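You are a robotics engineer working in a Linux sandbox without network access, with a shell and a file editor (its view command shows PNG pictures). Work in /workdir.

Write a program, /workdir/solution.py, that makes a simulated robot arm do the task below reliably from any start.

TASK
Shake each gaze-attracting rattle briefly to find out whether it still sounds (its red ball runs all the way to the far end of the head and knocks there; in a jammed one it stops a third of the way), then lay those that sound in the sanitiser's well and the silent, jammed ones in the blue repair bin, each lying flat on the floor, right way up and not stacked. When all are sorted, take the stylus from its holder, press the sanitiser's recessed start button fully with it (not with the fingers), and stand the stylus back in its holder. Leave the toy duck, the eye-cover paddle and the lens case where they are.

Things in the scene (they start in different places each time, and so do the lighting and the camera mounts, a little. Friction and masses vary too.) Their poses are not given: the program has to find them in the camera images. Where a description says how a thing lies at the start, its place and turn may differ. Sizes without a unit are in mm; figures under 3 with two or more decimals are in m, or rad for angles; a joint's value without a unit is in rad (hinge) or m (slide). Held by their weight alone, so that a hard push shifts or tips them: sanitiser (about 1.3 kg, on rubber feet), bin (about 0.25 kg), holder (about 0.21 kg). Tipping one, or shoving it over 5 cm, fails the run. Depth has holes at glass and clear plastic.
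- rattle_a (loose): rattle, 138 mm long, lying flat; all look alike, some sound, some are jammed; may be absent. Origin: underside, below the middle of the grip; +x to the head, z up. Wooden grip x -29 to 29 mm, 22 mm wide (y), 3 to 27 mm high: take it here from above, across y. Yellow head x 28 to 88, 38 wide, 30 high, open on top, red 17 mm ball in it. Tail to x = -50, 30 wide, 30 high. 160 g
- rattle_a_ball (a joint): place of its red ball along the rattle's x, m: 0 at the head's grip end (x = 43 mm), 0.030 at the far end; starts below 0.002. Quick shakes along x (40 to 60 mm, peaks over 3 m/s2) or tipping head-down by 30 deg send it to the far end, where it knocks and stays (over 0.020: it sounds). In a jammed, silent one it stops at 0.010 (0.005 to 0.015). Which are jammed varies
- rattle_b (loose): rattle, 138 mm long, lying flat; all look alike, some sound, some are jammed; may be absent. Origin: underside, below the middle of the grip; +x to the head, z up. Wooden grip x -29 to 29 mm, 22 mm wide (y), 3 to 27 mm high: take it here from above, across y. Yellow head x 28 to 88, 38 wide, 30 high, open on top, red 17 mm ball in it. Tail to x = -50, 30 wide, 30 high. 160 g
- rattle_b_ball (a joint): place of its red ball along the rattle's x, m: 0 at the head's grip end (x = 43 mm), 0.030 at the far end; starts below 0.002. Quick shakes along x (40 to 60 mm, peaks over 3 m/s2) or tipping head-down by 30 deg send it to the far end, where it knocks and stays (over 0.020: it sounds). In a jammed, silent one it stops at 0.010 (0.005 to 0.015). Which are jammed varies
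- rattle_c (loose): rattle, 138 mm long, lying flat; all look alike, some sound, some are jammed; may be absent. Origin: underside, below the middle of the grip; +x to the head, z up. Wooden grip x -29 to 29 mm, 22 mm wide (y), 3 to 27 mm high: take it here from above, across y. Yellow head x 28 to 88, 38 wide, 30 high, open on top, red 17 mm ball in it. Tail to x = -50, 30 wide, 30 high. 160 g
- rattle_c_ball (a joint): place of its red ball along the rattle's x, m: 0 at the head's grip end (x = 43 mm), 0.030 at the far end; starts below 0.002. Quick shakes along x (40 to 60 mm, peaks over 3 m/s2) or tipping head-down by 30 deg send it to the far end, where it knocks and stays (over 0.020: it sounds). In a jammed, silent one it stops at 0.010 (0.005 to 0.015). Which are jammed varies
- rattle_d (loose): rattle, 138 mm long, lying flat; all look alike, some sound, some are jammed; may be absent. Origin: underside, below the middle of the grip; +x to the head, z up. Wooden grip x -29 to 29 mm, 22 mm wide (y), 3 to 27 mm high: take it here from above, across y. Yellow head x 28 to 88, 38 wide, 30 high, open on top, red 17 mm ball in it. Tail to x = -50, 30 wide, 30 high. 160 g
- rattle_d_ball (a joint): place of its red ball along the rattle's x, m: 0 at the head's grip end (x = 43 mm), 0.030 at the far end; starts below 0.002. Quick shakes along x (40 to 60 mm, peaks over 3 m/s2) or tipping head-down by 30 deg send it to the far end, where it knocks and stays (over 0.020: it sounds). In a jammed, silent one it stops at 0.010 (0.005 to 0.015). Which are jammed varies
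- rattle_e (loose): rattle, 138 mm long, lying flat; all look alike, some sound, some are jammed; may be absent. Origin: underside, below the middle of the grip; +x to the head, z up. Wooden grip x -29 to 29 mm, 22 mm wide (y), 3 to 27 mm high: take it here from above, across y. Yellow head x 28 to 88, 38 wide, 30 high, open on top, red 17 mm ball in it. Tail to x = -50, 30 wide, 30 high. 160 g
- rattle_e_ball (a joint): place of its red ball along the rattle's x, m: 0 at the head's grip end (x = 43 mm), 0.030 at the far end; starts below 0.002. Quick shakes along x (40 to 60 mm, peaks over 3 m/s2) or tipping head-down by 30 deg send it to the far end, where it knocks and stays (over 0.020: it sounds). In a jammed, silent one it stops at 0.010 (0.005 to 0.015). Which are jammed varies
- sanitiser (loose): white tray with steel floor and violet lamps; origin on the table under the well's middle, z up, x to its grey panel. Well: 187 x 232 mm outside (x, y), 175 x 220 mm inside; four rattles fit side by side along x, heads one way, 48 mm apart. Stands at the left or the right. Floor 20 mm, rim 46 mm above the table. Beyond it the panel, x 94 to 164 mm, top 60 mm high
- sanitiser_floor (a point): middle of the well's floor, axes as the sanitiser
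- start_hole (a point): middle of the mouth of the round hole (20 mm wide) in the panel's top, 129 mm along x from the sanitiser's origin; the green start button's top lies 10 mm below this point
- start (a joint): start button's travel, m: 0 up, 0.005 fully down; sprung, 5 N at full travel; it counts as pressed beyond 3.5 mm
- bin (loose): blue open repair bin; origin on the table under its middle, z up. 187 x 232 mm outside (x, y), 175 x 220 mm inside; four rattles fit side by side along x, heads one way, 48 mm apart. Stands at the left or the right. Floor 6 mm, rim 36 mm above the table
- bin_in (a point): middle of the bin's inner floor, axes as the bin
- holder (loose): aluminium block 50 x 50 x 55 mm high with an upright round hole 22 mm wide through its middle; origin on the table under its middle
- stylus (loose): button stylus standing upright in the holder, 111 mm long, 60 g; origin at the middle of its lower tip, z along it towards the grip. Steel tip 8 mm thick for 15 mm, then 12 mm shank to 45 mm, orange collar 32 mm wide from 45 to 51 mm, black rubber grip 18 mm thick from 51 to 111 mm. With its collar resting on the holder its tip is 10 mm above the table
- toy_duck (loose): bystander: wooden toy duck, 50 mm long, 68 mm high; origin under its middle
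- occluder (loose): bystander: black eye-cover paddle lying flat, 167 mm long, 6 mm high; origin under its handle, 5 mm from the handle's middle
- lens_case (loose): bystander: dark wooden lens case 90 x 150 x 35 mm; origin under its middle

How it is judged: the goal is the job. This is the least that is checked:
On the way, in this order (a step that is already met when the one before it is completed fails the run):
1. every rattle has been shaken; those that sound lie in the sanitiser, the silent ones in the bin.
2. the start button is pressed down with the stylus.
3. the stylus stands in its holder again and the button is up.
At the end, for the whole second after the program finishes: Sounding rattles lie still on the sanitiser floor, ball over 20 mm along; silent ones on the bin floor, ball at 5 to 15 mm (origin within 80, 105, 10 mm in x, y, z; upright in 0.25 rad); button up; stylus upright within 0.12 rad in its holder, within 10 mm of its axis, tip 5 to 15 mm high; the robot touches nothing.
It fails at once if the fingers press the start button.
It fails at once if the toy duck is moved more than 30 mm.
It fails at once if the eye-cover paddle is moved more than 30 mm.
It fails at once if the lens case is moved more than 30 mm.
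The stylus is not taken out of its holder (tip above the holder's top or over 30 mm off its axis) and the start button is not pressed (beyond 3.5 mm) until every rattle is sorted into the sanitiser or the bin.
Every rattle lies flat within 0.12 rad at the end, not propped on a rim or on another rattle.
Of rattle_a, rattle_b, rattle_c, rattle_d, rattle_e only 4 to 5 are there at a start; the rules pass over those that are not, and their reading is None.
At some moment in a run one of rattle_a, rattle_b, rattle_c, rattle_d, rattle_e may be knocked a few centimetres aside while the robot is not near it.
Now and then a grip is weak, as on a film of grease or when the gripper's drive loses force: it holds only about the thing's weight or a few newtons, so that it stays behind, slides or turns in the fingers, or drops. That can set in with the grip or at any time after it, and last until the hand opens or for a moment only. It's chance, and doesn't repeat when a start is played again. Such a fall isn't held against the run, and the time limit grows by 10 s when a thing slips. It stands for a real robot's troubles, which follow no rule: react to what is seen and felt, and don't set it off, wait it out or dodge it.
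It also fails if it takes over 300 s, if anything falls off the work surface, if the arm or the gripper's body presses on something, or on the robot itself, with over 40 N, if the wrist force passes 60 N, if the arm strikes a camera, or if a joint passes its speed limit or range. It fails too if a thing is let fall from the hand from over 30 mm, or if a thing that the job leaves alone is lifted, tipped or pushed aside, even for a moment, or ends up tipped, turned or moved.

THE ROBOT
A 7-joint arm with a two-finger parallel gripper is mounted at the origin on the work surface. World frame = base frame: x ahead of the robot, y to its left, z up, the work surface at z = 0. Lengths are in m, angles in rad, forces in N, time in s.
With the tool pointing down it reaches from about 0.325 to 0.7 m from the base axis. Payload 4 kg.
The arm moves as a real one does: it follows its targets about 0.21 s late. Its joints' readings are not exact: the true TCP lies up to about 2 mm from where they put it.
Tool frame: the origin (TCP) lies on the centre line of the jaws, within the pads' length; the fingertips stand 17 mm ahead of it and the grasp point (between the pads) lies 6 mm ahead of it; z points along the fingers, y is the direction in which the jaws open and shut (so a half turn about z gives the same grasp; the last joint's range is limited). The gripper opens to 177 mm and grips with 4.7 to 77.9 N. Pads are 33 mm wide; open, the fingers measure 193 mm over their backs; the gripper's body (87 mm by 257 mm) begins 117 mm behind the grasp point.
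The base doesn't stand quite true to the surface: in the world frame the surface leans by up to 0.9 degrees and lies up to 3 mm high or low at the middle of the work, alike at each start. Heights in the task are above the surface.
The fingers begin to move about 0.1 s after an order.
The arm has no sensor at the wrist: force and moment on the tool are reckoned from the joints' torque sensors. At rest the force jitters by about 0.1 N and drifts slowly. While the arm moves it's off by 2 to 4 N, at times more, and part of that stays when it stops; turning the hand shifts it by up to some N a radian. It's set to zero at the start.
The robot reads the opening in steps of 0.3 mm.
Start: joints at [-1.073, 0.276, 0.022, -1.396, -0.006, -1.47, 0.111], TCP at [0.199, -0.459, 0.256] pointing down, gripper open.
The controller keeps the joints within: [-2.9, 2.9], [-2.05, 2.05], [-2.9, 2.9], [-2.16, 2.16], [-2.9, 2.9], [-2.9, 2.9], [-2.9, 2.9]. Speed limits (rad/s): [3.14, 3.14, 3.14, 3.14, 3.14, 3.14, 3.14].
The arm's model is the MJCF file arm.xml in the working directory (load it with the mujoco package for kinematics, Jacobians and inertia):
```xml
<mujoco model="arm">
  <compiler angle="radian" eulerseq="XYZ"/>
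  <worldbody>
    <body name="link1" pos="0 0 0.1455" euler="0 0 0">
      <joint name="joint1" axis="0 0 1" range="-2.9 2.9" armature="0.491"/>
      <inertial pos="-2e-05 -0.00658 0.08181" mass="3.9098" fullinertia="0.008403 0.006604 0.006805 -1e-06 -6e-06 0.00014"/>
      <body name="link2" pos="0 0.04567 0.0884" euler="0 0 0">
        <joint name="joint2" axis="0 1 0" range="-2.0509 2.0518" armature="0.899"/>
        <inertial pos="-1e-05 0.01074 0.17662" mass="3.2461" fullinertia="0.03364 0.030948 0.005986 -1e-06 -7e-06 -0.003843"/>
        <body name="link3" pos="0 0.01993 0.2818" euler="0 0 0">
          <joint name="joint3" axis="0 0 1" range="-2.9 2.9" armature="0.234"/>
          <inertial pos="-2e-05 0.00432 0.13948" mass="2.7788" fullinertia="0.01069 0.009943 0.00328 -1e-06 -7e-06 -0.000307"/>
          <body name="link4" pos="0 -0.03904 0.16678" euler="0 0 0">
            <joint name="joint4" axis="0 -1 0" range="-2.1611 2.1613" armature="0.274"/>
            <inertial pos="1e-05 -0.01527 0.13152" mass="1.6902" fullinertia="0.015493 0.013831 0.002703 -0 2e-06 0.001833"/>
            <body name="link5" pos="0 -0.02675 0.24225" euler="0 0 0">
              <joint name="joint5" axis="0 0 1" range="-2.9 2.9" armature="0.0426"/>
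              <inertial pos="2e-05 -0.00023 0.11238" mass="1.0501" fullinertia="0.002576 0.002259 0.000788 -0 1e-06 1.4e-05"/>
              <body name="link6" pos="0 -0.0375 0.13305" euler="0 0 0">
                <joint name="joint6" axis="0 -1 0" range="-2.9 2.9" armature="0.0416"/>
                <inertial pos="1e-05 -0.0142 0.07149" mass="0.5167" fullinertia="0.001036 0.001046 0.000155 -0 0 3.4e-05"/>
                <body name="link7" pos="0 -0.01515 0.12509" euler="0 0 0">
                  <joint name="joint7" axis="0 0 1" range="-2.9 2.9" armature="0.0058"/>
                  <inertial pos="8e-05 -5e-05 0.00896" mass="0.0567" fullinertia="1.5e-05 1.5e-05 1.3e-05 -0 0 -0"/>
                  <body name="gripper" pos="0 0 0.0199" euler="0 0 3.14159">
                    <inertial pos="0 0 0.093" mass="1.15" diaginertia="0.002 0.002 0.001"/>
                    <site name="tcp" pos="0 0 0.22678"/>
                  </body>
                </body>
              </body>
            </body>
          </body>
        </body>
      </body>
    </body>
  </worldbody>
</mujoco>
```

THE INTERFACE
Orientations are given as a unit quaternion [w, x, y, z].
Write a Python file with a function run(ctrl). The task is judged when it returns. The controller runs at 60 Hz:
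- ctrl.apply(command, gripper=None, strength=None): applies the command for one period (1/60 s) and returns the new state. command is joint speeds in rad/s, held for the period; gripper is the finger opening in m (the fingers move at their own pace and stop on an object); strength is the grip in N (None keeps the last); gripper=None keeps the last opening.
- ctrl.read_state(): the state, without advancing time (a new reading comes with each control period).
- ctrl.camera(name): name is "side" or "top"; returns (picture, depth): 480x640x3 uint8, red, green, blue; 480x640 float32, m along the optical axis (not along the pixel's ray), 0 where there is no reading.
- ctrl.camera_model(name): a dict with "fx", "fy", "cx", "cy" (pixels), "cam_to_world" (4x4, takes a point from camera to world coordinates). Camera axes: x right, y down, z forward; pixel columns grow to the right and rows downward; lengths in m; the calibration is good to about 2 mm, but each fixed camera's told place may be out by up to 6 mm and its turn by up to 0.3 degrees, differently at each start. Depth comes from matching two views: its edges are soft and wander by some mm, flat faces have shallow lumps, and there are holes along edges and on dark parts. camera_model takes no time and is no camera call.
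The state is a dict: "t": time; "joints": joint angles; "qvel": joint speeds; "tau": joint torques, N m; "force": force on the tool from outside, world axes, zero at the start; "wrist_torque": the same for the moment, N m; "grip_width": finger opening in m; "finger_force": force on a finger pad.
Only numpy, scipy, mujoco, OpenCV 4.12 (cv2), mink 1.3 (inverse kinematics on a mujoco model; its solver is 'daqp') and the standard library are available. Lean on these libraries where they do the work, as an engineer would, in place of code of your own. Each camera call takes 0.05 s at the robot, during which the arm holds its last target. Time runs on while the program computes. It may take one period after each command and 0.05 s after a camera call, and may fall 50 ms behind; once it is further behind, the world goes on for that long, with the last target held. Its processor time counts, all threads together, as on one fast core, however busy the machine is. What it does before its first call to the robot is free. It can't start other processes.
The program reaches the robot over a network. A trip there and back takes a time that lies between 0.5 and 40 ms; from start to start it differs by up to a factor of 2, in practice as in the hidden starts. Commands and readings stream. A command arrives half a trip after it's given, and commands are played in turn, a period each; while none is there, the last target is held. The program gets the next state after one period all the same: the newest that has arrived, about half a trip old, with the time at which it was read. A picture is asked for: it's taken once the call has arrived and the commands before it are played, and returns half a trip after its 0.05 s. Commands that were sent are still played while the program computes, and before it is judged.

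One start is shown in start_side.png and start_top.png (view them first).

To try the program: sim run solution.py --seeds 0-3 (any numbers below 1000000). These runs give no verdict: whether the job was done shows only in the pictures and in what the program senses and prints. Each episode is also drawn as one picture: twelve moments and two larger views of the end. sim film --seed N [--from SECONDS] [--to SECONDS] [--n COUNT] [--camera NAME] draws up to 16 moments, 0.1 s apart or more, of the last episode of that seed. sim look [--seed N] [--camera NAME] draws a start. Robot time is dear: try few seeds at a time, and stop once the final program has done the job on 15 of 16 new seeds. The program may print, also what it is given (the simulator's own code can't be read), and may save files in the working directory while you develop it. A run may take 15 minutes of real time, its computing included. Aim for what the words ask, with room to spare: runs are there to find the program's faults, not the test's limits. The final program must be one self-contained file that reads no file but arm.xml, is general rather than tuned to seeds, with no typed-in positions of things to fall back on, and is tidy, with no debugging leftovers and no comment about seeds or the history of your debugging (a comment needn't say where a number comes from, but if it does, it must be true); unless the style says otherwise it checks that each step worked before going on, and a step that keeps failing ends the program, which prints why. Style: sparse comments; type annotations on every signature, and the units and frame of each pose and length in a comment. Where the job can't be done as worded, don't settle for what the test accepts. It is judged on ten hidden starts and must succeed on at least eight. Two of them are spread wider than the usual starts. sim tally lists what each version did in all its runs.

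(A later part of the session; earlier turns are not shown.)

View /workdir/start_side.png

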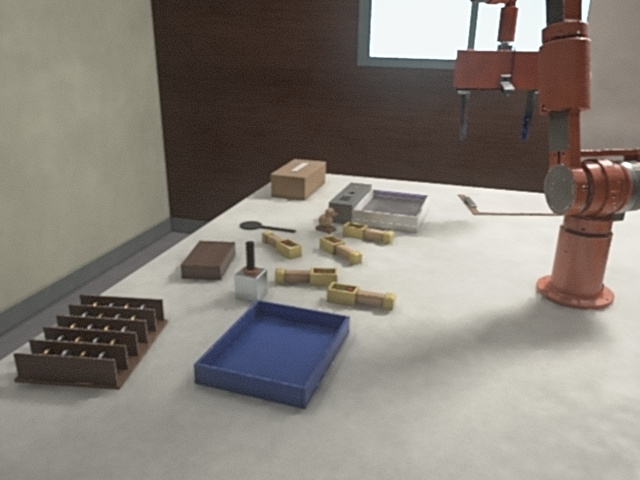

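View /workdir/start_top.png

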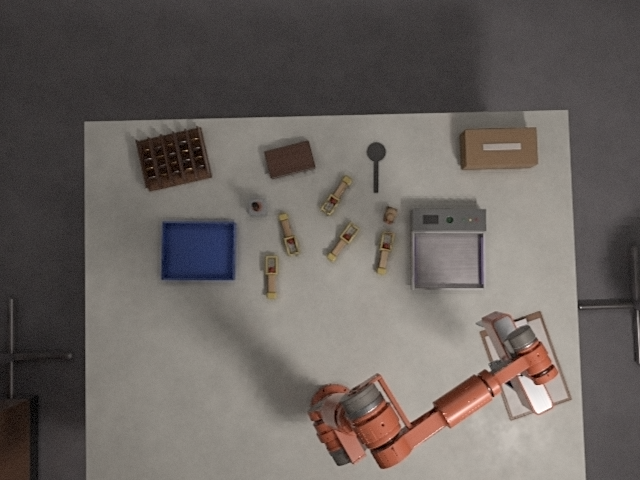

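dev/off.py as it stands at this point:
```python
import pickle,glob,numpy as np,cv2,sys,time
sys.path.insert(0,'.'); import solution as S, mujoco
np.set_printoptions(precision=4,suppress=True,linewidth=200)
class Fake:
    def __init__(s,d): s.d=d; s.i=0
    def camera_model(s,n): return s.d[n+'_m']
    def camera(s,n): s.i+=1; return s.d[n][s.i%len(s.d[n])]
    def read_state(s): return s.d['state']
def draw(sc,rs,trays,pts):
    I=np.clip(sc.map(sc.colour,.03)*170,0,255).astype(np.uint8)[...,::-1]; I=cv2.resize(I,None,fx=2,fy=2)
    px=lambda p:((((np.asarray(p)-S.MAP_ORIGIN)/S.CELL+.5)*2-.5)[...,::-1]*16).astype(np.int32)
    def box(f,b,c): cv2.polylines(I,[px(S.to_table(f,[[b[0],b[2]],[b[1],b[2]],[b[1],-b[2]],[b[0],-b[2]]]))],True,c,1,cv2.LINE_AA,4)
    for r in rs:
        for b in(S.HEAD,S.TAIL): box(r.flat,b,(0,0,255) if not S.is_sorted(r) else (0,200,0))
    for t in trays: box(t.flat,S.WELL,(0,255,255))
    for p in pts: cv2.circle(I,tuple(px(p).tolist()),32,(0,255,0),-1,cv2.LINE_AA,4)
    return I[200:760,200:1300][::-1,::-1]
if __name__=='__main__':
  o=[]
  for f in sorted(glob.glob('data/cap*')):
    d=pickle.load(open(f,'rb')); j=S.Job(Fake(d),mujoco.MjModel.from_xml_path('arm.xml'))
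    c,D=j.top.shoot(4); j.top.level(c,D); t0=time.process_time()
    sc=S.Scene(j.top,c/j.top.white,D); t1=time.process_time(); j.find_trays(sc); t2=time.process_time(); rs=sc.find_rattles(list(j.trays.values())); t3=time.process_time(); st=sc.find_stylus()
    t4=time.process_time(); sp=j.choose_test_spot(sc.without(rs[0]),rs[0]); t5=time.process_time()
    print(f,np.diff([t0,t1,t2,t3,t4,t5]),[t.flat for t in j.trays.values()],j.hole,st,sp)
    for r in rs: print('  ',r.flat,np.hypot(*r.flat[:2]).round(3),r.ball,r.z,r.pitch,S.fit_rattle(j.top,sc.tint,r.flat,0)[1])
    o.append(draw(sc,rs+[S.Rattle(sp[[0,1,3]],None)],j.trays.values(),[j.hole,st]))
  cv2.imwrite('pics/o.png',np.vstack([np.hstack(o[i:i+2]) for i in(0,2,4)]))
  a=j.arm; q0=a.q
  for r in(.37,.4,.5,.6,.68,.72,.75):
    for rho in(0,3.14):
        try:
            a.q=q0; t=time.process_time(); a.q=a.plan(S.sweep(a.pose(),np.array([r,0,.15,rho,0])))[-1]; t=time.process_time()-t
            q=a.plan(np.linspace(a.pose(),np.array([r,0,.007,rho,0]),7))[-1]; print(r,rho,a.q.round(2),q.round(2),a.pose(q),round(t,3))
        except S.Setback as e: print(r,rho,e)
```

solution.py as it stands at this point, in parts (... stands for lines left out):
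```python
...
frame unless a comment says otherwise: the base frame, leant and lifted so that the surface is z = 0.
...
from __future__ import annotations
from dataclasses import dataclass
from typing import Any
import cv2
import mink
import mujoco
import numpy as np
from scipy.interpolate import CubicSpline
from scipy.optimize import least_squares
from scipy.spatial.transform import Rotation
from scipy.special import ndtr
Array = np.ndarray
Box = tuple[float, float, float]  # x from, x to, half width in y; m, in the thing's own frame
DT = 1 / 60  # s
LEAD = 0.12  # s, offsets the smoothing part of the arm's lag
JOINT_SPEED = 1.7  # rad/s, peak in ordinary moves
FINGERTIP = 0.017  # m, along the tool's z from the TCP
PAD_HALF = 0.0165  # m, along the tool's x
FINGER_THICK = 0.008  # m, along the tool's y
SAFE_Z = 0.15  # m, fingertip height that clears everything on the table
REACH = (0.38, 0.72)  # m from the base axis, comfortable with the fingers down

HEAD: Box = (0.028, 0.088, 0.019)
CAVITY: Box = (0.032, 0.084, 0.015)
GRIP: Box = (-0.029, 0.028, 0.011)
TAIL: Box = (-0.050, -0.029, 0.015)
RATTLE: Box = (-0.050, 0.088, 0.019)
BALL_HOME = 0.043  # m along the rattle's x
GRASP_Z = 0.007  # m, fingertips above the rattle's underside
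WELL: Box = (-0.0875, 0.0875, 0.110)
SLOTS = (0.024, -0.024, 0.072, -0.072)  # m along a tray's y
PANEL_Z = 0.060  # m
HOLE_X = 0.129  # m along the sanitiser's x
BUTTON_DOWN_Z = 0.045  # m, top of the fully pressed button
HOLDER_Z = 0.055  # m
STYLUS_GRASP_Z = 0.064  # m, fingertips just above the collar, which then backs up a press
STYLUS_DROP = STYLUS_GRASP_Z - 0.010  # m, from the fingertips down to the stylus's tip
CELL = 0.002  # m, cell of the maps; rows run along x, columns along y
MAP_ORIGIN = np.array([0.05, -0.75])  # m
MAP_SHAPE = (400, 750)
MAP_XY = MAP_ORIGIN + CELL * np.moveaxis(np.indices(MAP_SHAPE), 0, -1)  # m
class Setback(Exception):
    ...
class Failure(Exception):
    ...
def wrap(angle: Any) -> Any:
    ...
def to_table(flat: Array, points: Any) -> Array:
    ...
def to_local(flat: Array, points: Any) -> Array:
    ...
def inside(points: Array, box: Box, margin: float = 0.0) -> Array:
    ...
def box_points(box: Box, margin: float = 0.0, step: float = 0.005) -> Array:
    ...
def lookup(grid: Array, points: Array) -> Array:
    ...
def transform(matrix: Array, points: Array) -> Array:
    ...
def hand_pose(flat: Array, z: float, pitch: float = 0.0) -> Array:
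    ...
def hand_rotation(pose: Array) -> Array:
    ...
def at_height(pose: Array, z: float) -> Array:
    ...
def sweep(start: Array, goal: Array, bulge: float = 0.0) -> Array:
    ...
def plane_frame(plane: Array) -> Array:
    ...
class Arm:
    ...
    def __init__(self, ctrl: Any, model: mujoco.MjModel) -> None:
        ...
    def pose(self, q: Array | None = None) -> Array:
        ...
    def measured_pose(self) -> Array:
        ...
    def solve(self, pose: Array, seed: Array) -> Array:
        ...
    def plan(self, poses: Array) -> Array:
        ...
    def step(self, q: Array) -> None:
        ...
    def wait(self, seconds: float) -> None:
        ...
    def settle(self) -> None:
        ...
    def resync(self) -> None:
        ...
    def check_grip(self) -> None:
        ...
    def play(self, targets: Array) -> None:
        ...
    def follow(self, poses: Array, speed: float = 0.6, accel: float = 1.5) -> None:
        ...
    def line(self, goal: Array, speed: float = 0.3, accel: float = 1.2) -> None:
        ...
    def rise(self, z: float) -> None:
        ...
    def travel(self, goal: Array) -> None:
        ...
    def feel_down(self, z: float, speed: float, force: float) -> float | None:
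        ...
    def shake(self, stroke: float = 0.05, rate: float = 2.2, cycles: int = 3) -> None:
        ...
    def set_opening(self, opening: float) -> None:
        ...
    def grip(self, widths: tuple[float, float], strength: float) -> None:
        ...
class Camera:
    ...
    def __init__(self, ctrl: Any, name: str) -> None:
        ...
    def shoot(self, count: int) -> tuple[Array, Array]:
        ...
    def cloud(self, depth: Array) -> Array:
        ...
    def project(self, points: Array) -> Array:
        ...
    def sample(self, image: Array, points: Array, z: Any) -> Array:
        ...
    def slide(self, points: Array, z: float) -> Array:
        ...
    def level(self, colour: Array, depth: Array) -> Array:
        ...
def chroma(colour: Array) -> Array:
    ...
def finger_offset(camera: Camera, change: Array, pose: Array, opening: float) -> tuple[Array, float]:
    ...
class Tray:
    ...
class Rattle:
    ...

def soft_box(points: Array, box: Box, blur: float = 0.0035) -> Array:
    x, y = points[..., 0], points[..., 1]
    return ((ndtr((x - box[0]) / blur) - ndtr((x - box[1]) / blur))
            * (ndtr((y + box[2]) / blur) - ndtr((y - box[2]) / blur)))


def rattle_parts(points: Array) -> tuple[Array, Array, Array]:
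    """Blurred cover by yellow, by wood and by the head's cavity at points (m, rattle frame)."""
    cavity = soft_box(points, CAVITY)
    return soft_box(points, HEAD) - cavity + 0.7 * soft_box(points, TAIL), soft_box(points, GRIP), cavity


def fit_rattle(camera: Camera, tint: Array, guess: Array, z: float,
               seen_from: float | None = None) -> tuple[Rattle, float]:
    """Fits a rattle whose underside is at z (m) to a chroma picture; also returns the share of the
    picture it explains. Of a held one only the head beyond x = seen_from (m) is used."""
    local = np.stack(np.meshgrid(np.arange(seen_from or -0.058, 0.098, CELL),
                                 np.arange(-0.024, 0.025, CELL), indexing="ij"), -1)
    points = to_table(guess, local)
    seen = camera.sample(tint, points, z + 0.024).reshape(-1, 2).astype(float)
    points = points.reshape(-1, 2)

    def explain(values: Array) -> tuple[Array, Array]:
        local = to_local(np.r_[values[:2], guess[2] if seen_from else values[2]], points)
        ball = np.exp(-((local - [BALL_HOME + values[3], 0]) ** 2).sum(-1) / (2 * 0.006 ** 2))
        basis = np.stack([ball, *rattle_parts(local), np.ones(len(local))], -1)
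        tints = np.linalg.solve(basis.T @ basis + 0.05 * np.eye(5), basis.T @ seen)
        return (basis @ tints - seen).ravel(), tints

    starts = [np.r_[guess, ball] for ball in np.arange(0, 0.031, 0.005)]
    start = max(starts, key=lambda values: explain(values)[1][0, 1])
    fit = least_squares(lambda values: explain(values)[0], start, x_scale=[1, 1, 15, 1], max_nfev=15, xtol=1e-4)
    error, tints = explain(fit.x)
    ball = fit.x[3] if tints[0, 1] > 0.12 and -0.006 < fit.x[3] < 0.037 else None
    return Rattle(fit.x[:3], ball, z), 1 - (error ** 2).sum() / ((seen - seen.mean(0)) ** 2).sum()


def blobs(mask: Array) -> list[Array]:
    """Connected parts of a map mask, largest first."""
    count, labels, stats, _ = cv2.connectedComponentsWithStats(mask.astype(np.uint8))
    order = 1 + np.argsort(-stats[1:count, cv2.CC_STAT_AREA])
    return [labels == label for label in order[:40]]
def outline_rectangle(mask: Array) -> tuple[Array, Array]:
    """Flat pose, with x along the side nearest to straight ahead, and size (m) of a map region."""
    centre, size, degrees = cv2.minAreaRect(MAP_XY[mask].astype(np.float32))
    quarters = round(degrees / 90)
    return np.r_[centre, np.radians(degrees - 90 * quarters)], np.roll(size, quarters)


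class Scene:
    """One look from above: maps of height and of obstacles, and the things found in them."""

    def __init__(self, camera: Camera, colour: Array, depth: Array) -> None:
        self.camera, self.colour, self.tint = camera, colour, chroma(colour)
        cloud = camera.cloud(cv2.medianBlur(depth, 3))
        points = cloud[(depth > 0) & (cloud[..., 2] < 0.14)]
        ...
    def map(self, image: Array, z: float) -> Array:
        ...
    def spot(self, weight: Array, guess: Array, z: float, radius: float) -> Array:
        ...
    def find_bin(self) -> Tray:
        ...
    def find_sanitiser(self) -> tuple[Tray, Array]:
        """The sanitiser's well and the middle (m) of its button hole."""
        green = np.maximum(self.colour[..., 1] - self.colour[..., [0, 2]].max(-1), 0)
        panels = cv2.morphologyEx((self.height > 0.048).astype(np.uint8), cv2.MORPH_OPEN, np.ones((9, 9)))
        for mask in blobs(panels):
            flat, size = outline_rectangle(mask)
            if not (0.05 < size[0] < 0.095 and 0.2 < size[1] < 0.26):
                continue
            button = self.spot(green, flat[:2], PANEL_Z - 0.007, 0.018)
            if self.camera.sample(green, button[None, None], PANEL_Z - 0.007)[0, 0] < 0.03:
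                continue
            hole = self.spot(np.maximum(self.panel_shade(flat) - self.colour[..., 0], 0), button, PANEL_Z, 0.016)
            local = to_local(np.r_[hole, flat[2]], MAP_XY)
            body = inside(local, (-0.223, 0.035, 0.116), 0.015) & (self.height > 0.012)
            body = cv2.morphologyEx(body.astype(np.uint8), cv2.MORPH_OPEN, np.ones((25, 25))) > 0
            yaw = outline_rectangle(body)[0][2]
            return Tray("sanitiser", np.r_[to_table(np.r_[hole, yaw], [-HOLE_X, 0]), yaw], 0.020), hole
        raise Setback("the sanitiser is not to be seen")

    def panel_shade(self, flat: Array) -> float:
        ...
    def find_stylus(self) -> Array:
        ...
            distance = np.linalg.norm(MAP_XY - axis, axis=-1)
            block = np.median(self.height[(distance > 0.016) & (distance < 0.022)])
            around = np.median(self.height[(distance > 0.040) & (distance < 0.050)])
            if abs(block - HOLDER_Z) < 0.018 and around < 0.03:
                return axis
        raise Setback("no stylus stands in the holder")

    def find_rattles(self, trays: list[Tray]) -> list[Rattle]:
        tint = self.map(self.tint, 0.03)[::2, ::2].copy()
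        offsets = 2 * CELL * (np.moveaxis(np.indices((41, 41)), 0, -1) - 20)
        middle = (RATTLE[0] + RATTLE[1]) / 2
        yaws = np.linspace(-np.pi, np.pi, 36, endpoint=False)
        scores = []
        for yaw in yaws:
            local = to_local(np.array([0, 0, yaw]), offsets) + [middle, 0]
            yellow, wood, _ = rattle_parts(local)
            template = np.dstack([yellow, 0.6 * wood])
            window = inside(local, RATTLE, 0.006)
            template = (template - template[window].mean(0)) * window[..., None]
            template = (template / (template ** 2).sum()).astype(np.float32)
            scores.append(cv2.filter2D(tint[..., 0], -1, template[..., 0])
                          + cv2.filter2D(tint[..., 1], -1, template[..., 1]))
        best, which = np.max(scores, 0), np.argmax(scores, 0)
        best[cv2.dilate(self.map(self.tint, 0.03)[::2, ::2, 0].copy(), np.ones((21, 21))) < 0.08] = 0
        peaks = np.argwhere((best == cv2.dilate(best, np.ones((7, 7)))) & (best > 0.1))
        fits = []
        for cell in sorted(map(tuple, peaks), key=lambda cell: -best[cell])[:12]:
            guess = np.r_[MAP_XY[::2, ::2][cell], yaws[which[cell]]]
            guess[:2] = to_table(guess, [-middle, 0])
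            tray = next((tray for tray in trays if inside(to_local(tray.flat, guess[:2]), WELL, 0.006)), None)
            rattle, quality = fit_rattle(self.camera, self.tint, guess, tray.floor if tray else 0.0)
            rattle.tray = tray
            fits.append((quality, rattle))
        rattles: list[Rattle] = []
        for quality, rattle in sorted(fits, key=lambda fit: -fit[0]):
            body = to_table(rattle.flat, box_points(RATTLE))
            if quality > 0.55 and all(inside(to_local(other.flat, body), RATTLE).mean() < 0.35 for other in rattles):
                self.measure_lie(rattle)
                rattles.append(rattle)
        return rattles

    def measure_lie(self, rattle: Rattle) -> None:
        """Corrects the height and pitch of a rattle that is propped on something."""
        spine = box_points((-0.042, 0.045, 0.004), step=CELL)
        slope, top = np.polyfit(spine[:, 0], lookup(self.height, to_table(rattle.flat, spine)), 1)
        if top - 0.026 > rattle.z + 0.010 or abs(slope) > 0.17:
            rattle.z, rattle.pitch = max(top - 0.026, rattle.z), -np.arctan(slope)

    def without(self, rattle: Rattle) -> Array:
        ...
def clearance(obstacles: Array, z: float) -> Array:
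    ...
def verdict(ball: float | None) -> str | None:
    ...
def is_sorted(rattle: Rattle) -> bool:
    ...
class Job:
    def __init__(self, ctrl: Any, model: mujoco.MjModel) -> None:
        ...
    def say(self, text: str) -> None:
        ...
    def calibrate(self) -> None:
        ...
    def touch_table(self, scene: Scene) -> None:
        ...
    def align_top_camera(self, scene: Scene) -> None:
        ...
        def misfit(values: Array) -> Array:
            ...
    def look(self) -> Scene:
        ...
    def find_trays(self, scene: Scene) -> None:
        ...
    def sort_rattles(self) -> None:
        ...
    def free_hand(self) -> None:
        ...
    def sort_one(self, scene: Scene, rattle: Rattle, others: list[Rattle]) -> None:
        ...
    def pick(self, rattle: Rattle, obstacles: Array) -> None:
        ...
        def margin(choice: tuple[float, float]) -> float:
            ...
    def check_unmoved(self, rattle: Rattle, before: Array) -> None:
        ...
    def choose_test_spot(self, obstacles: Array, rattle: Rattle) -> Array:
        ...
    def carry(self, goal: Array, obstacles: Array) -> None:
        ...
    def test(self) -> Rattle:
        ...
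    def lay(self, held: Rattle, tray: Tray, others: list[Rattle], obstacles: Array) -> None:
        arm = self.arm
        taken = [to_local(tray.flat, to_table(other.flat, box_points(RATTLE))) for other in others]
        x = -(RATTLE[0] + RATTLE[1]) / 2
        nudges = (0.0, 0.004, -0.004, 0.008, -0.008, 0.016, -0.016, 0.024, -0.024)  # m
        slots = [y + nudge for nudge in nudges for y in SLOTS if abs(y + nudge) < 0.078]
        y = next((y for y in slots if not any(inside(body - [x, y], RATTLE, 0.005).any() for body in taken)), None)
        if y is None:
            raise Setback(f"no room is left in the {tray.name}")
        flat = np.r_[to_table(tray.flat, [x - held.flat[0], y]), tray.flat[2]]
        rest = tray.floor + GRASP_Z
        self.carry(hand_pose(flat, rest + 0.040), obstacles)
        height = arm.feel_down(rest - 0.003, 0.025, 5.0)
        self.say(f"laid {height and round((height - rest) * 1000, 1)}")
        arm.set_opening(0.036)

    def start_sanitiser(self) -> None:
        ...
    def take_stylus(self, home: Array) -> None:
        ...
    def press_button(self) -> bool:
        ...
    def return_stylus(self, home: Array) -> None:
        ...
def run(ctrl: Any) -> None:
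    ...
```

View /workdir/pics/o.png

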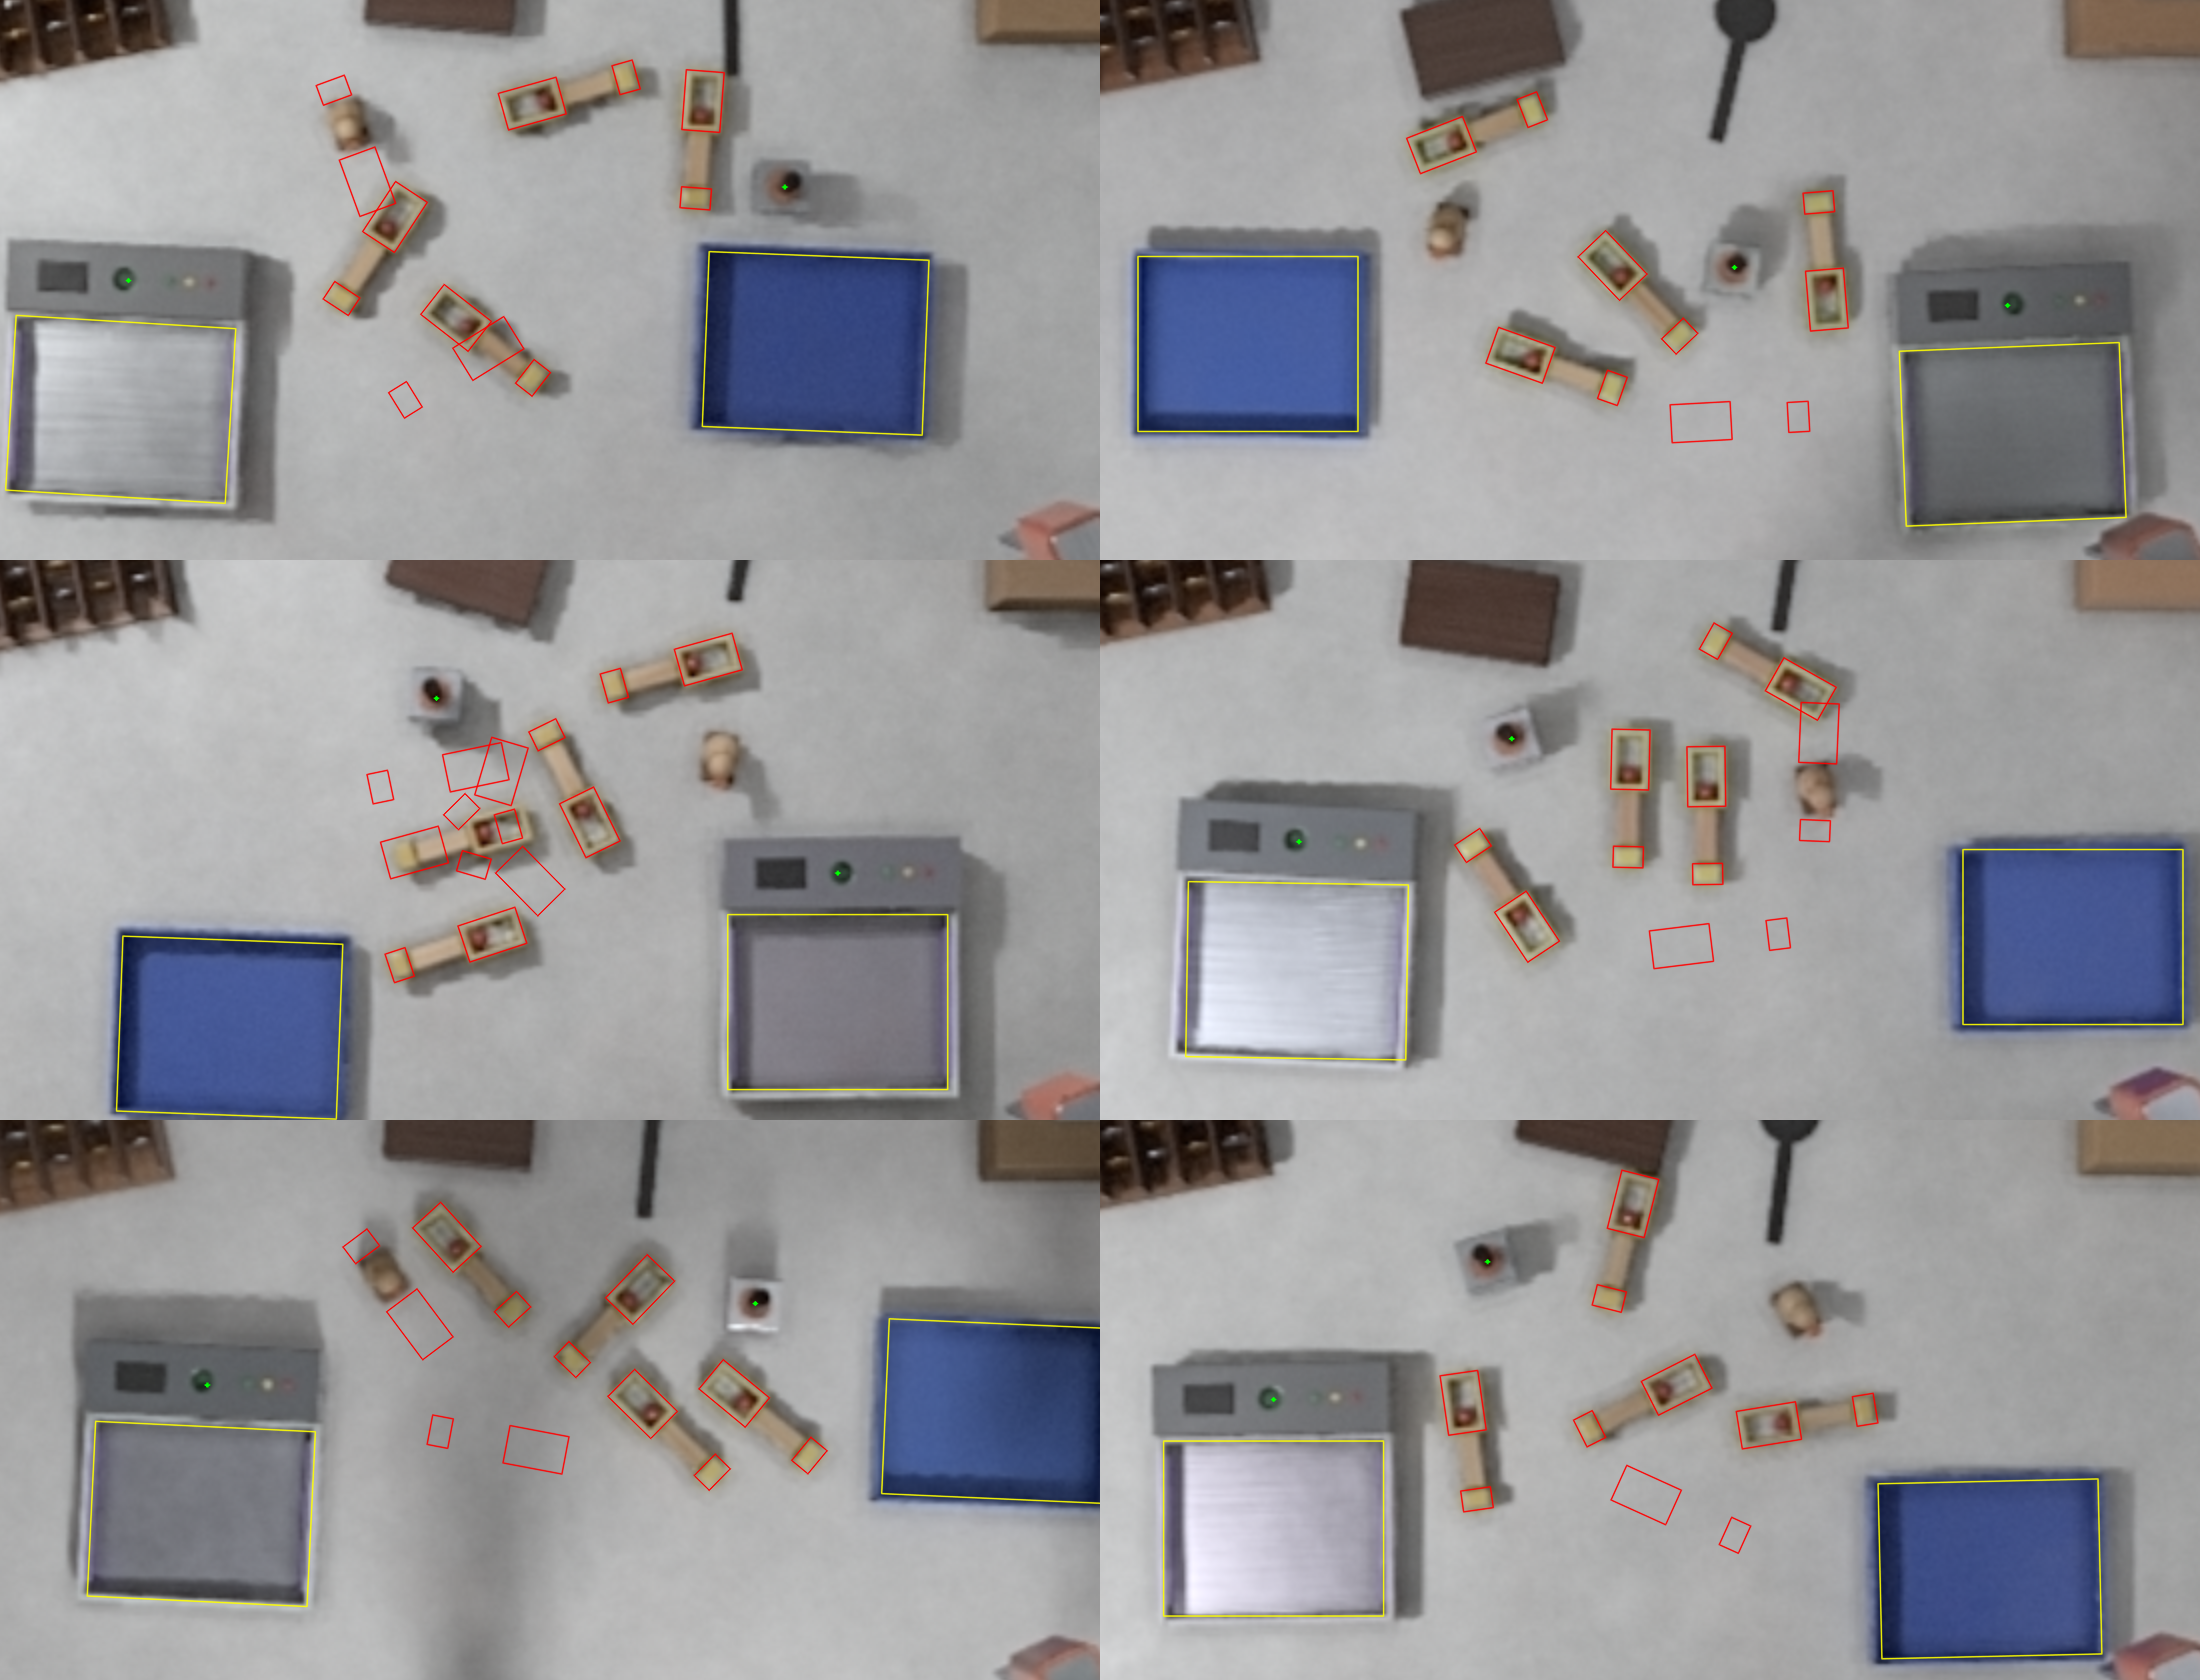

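```bash
cd /workdir; python - <<'E'
s=open('solution.py').read()
a=s.index('def fit_rattle'); b=s.index('def blobs')
s=s[:a]+'''def fit_rattle(camera: Camera, tint: Array, guess: Array, z: float,
               seen_from: float | None = None) -> tuple[Rattle, float]:
    """Fits a rattle whose underside is at z (m) to a chroma picture; also returns the share of the
    picture it explains. Of a held one only the head beyond x = seen_from (m) is used."""
    local = np.stack(np.meshgrid(np.arange(seen_from or -0.057, 0.098, 0.003),
                                 np.arange(-0.024, 0.025, 0.003), indexing="ij"), -1)
    points = to_table(guess, local)
    seen = camera.sample(tint, points, z + 0.024).reshape(-1, 2).astype(float)
    points = points.reshape(-1, 2)

    def explain(values: Array) -> tuple[Array, Array]:
        local = to_local(np.r_[values[:2], guess[2] if seen_from else values[2]], points)
        basis = np.stack([soft_ball(local, values[3]), *rattle_parts(local), np.ones(len(local))], -1)
        tints = np.linalg.solve(basis.T @ basis + 0.02 * np.eye(5), basis.T @ seen)
        return (basis @ tints - seen).ravel(), tints

    start = max((np.r_[guess, ball] for ball in (0.0, 0.01, 0.02, 0.03)), key=lambda values: explain(values)[1][0, 1])
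    fit = least_squares(lambda values: explain(values)[0], start, x_scale=[1, 1, 15, 1], max_nfev=12, ftol=1e-4)
    error, (red, yellow, *_) = explain(fit.x)
    ball = fit.x[3] if red[1] > 0.12 and -0.006 < fit.x[3] < 0.037 else None
    quality = 1 - (error ** 2).sum() / ((seen - seen.mean(0)) ** 2).sum()
    return Rattle(fit.x[:3], ball, z), quality if yellow[0] > 0.12 else 0.0


'''+s[b:]
s=s.replace('''def rattle_parts(''','''def soft_ball(points: Array, ball: float) -> Array:
    return np.exp(-((points - [BALL_HOME + ball, 0]) ** 2).sum(-1) / (2 * 0.006 ** 2))


def rattle_parts(''')
a=s.index('    centre, size, degrees'); b=s.index('class Scene')
s=s[:a]+'''    contours, _ = cv2.findContours(mask.astype(np.uint8), cv2.RETR_EXTERNAL, cv2.CHAIN_APPROX_NONE)
    edge = MAP_ORIGIN + CELL * max(contours, key=len)[:, 0, ::-1]
    centre, size, degrees = cv2.minAreaRect(edge.astype(np.float32))
    quarters = round(degrees / 90)
    fit = least_squares(lambda values: (np.abs(to_local(values[:3], edge)) - values[3:] / 2).max(-1),
                        np.r_[centre, np.radians(degrees - 90 * quarters), np.roll(size, quarters)],
                        loss="cauchy", f_scale=0.002, max_nfev=20)
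    return fit.x[:3], fit.x[3:]


'''+s[b:]
a=s.index('    def find_rattles'); b=s.index('    def measure_lie')
s=s[:a]+'''    def rattle_guesses(self) -> list[Array]:
        """Rough flat poses where yellow ends flank a wooden middle, best first."""
        grid = MAP_XY[::2, ::2]
        tint = self.camera.sample(self.tint, grid, 0.03)
        offsets = 2 * CELL * (np.moveaxis(np.indices((41, 41)), 0, -1) - 20)
        yaws = np.linspace(-np.pi, np.pi, 36, endpoint=False)
        scores = []
        for yaw in yaws:
            local = to_local(np.array([0, 0, yaw]), offsets) + [MIDDLE, 0]
            yellow, wood, cavity = rattle_parts(local)
            template = np.dstack([yellow, 0.5 * wood + 0.2 * cavity])
            window = inside(local, RATTLE, 0.006)
            template = (template - template[window].mean(0)) * window[..., None]
            template = (template / (template ** 2).sum()).astype(np.float32)
            scores.append(sum(cv2.filter2D(tint[..., i], -1, template[..., i]) for i in (0, 1)))
        best, which = np.max(scores, 0), np.argmax(scores, 0)
        best[cv2.dilate(tint[..., 0], np.ones((21, 21))) < 0.08] = 0
        peaks = np.argwhere((best == cv2.dilate(best, np.ones((9, 9)))) & (best > 0.1))
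        return [np.r_[grid[cell], yaws[which[cell]]] for cell in sorted(map(tuple, peaks), key=lambda c: -best[c])[:12]]

    def find_rattles(self, trays: list[Tray]) -> list[Rattle]:
        rattles: list[Rattle] = []
        for middle in self.rattle_guesses():
            if any(inside(to_local(other.flat, middle[:2]), RATTLE).any() for other in rattles):
                continue
            tray = next((tray for tray in trays if inside(to_local(tray.flat, middle[:2]), WELL, 0.006)), None)
            fits = []
            for turned in (middle, middle + [0, 0, np.pi]):
                guess = np.r_[to_table(turned, [-MIDDLE, 0]), turned[2]]
                fits.append(fit_rattle(self.camera, self.tint, guess, tray.floor if tray else 0.0))
            rattle, quality = max(fits, key=lambda fit: fit[1])
            if quality > 0.6:
                rattle.tray = tray
                self.measure_lie(rattle)
                rattles.append(rattle)
        return rattles

'''+s[b:]
s=s.replace("BALL_HOME = 0.043","MIDDLE = 0.019  # m along the rattle's x, halfway between its ends\nBALL_HOME = 0.043")
s=s.replace("        x = -(RATTLE[0] + RATTLE[1]) / 2\n","        x = -MIDDLE\n")
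s=s.replace('''        for mask in blobs(panels):
''','''        for mask in blobs(panels)[:8]:
''')
open('solution.py','w').write(s)
s=open('dev/off.py').read()
s=s.replace("(.37,.4,.5,.6,.68,.72,.75)","(.38,.4,.42,.44,.46)").replace("(0,3.14)","(3.0,3.14,-3.14)")
open('dev/off.py','w').write(s)
E
OMP_NUM_THREADS=1 python dev/off.py
cat > dev/rec.py <<'E'
import sys,pickle,numpy as np,os
sys.path.insert(0,'/workdir'); import solution as S
def run(ctrl):
    log=[];shots=[]
    tag='%04d'%int(abs(ctrl.camera_model('top')['cam_to_world'][0,3])*1e6%1e4); print('tag',tag)
    class P:
        read_state=staticmethod(ctrl.read_state); camera=staticmethod(ctrl.camera); camera_model=staticmethod(ctrl.camera_model)
        @staticmethod
        def apply(c,gripper=None,strength=None):
            s=ctrl.apply(c,gripper=gripper,strength=strength); log.append((s,J[0].arm.q)); return s
    J=[]; oi=S.Job.__init__; osh=S.Camera.shoot
    def init(self,*a): J.append(self); oi(self,*a)
    def shoot(self,n):
        c,d=osh(self,n); shots.append(dict(n=self.name,s=J[0].arm.state,c=(c*self.white).round().astype(np.uint8),d=(d*1e4).clip(0,65000).astype(np.uint16),T=self.to_table.copy(),w=self.white,B=J[0].arm.table_to_base.copy())); return c,d
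    S.Job.__init__=init; S.Camera.shoot=shoot
    try: S.run(P)
    finally:
        os.makedirs(f'data/r{tag}',exist_ok=True)
        pickle.dump(dict(log=log,m={n:ctrl.camera_model(n) for n in('top','side')},B=J[0].arm.table_to_base,N=len(shots)),open(f'data/r{tag}/log.pkl','wb'))
        for i,x in enumerate(shots): pickle.dump(x,open(f'data/r{tag}/{i}.pkl','wb'))
E
```

```text
data/cap0_907.pkl [0.2203 0.0697 1.6242 0.0411 0.3277] [array([ 0.3997,  0.428 , -0.0577]), array([ 0.4665, -0.2667, -0.0432])] [0.5284 0.4205] [ 0.6219 -0.2358] [ 0.43    0.11    0.023  -1.0162  0.    ]
   [0.4555 0.0471 0.9085] 0.458 0.0006813368774586758 0.0 0.0 0.922267434278038
   [ 0.5436  0.1859 -0.581 ] 0.574 0.0017349832562848853 0.0 0.0 0.9077273896546648
   [ 0.6501 -0.1497 -0.0746] 0.667 0.000455355422250665 0.0 0.0 0.9134742632449881
   [ 0.721  -0.0391  1.8444] 0.722 0.001300623485407703 0.0 0.0 0.9069645623459588
data/cap1_905.pkl [0.1615 0.0628 2.1659 0.0376 0.3037] [array([ 0.3747, -0.3641,  0.0431]), array([ 0.4658,  0.4008, -0.0117])] [ 0.5036 -0.3586] [ 0.5416 -0.0855] [ 0.39   -0.11    0.023   1.6251  0.    ]
   [0.685  0.1535 1.9427] 0.702 0.000501975946222124 0.0 0.0 0.9065232348550665
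   [ 0.5015 -0.0035  0.76  ] 0.502 0.0011668792567154068 0.0 0.0 0.9162393512375706
   [0.4343 0.0739 1.2302] 0.441 0.0018788068886174687 0.0 0.0 0.9042774987096268
   [ 0.5672 -0.1731 -3.059 ] 0.593 0.001355659244026755 0.0 0.0 0.9137445314396352
data/cap2_906.pkl [0.1178 0.0591 1.5195 0.0373 0.3063] [array([ 0.3669, -0.2885, -0.0021]), array([ 0.3417,  0.3195, -0.0376])] [ 0.4959 -0.2888] [0.6707 0.1125] [ 0.39    0.09    0.023  -1.0399  0.    ]
   [ 0.4162  0.1118 -1.2531] 0.431 0.0006249035414320553 0.0 0.0 0.8993037125365906
   [ 0.694  -0.1034 -1.3004] 0.702 -0.0003535831017249696 0.0 0.0 0.8967025617933029
   [ 0.5988 -0.0153 -2.6865] 0.599 0.0005620555116301115 0.0 0.0 0.9100040101410662
   [ 0.5236  0.1056 -1.2841] 0.534 -0.0002808309438025582 0.0 0.0 0.8905746014336625
data/cap3_903.pkl [0.0813 0.06   1.8472 0.0403 0.3152] [array([ 0.3983,  0.3541, -0.0317]), array([ 0.4323, -0.424 ,  0.0177])] [0.5272 0.35  ] [0.6302 0.1373] [ 0.43   -0.09    0.023   1.6937  0.    ]
   [ 0.7084 -0.1012 -2.0833] 0.716 0.0016844816549965223 0.0 0.0 0.920471255884759
   [ 0.5345 -0.0581  0.0138] 0.538 0.00023892215328501256 0.0 0.0 0.913029874147443
   [ 0.5515  0.0199 -0.0223] 0.552 0.00045614497067589645 0.0 0.0 0.9158661908443516
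   [ 0.4906  0.1541 -2.5552] 0.514 0.0006615737250601929 0.0 0.0 0.9175313964503308
   [ 0.5032 -0.018  -1.8024] 0.504 None 0.0 0.0 0.5163078648768502
   [0.4907 0.061  2.0656] 0.494 0.035714468718845475 0.0 0.0 0.5767967172950907
data/cap4_2936.pkl [0.1935 0.0698 1.6716 0.0378 0.3003] [array([ 0.4152,  0.3502, -0.0667]), array([ 0.5178, -0.4466, -0.04  ])] [0.544  0.3416] [ 0.6254 -0.2063] [ 0.39   -0.09    0.023   1.0399  0.    ]
   [ 0.4986 -0.2299  0.8798] 0.549 0.0007474385645617849 0.0 0.0 0.9131905536972693
   [ 0.4845 -0.135   0.7952] 0.503 0.0018068843284305988 0.0 0.0 0.9059506529160103
   [0.6489 0.0631 0.7397] 0.652 0.0006453189871943883 0.0 0.0 0.914462415208879
   [ 0.5978 -0.0508 -0.7681] 0.6 -0.00010474048809748034 0.0 0.0 0.9039928089279952
   [ 0.5511 -0.0535 -2.1838] 0.554 0.01742112354584573 0.0 0.0 0.6853735398736571
data/cap5_2939.pkl [0.0754 0.0757 1.5129 0.0396 0.3034] [array([0.4005, 0.3734, 0.0158]), array([ 0.36  , -0.3413,  0.0234])] [0.5294 0.3754] [0.6672 0.1614] [ 0.41    0.11    0.023  -1.6379  0.    ]
   [0.4688 0.1776 0.1425] 0.501 0.0009255532022326852 0.0 0.0 0.9080446992135623
   [ 0.5181  0.0242 -1.103 ] 0.519 0.000771454193839928 0.0 0.0 0.9293668559090494
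   [ 0.6688  0.0301 -0.2459] 0.67 0.0012164456216371057 0.0 0.0 0.8901972617181874
   [ 0.5129 -0.1771  1.7309] 0.543 0.0010189344880416637 0.0 0.0 0.9208241222741701
0.38 3.0 [ 0.14  0.07  0.   -1.9  -0.   -1.18 -2.86] [ 0.14  0.26  0.   -2.11 -0.   -0.76 -2.86] [ 0.38  -0.     0.007  3.     0.   ] 0.015
0.38 3.14 the hand cannot reach [0.38 0.   0.15 3.14 0.  ]
0.38 -3.14 [ 0.98  0.47 -1.14 -1.73  0.45 -1.24  2.87] [ 0.69  0.5  -0.72 -1.97  0.44 -0.83  2.87] [ 0.38   -0.      0.007  -3.1398 -0.    ] 0.014
0.4 3.0 [ 0.13  0.11  0.   -1.85 -0.   -1.19 -2.87] [ 0.13  0.3   0.   -2.06 -0.   -0.78 -2.87] [ 0.4   -0.     0.007  3.     0.   ] 0.014
0.4 3.14 the hand cannot reach [0.4  0.   0.15 3.14 0.  ]
0.4 -3.14 [ 0.9   0.49 -1.07 -1.68  0.45 -1.25  2.87] [ 0.65  0.53 -0.69 -1.92  0.44 -0.85  2.87] [ 0.4    -0.      0.007  -3.1398 -0.    ] 0.014
0.42 3.0 [ 0.11  0.15  0.02 -1.8  -0.   -1.19 -2.87] [ 0.12  0.33  0.01 -2.01 -0.   -0.8  -2.87] [0.42  0.    0.007 3.    0.   ] 0.014
0.42 3.14 the hand cannot reach [0.42 0.   0.15 3.14 0.  ]
0.42 -3.14 [ 0.84  0.51 -1.02 -1.63  0.45 -1.26  2.87] [ 0.61  0.55 -0.67 -1.86  0.44 -0.87  2.87] [ 0.42   -0.      0.007  -3.1398 -0.    ] 0.014
0.44 3.0 [ 0.08  0.19  0.05 -1.75 -0.01 -1.2  -2.87] [ 0.1   0.37  0.02 -1.96 -0.01 -0.82 -2.87] [0.44  0.    0.007 3.    0.   ] 0.014
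0.44 3.14 [-0.71  0.09  0.95 -1.89 -0.08 -1.2  -2.87] [-0.16  0.32  0.34 -2.02 -0.15 -0.82 -2.87] [0.44   0.     0.007  3.1398 0.    ] 0.014
0.44 -3.14 [ 0.78  0.53 -0.97 -1.58  0.45 -1.27  2.87] [ 0.58  0.58 -0.65 -1.81  0.44 -0.9   2.87] [ 0.44   -0.      0.007  -3.1398 -0.    ] 0.014
0.46 3.0 [ 0.06  0.23  0.06 -1.7  -0.01 -1.21 -2.87] [ 0.09  0.4   0.03 -1.9  -0.02 -0.84 -2.87] [0.46  0.    0.007 3.    0.   ] 0.014
0.46 3.14 [-0.53  0.15  0.77 -1.82 -0.11 -1.21 -2.87] [-0.15  0.36  0.34 -1.97 -0.16 -0.84 -2.87] [0.46   0.     0.007  3.1399 0.    ] 0.014
0.46 -3.14 [ 0.72  0.56 -0.94 -1.53  0.46 -1.29  2.87] [ 0.55  0.61 -0.64 -1.75  0.45 -0.92  2.87] [ 0.46   -0.      0.007  -3.1398  0.    ] 0.014
```

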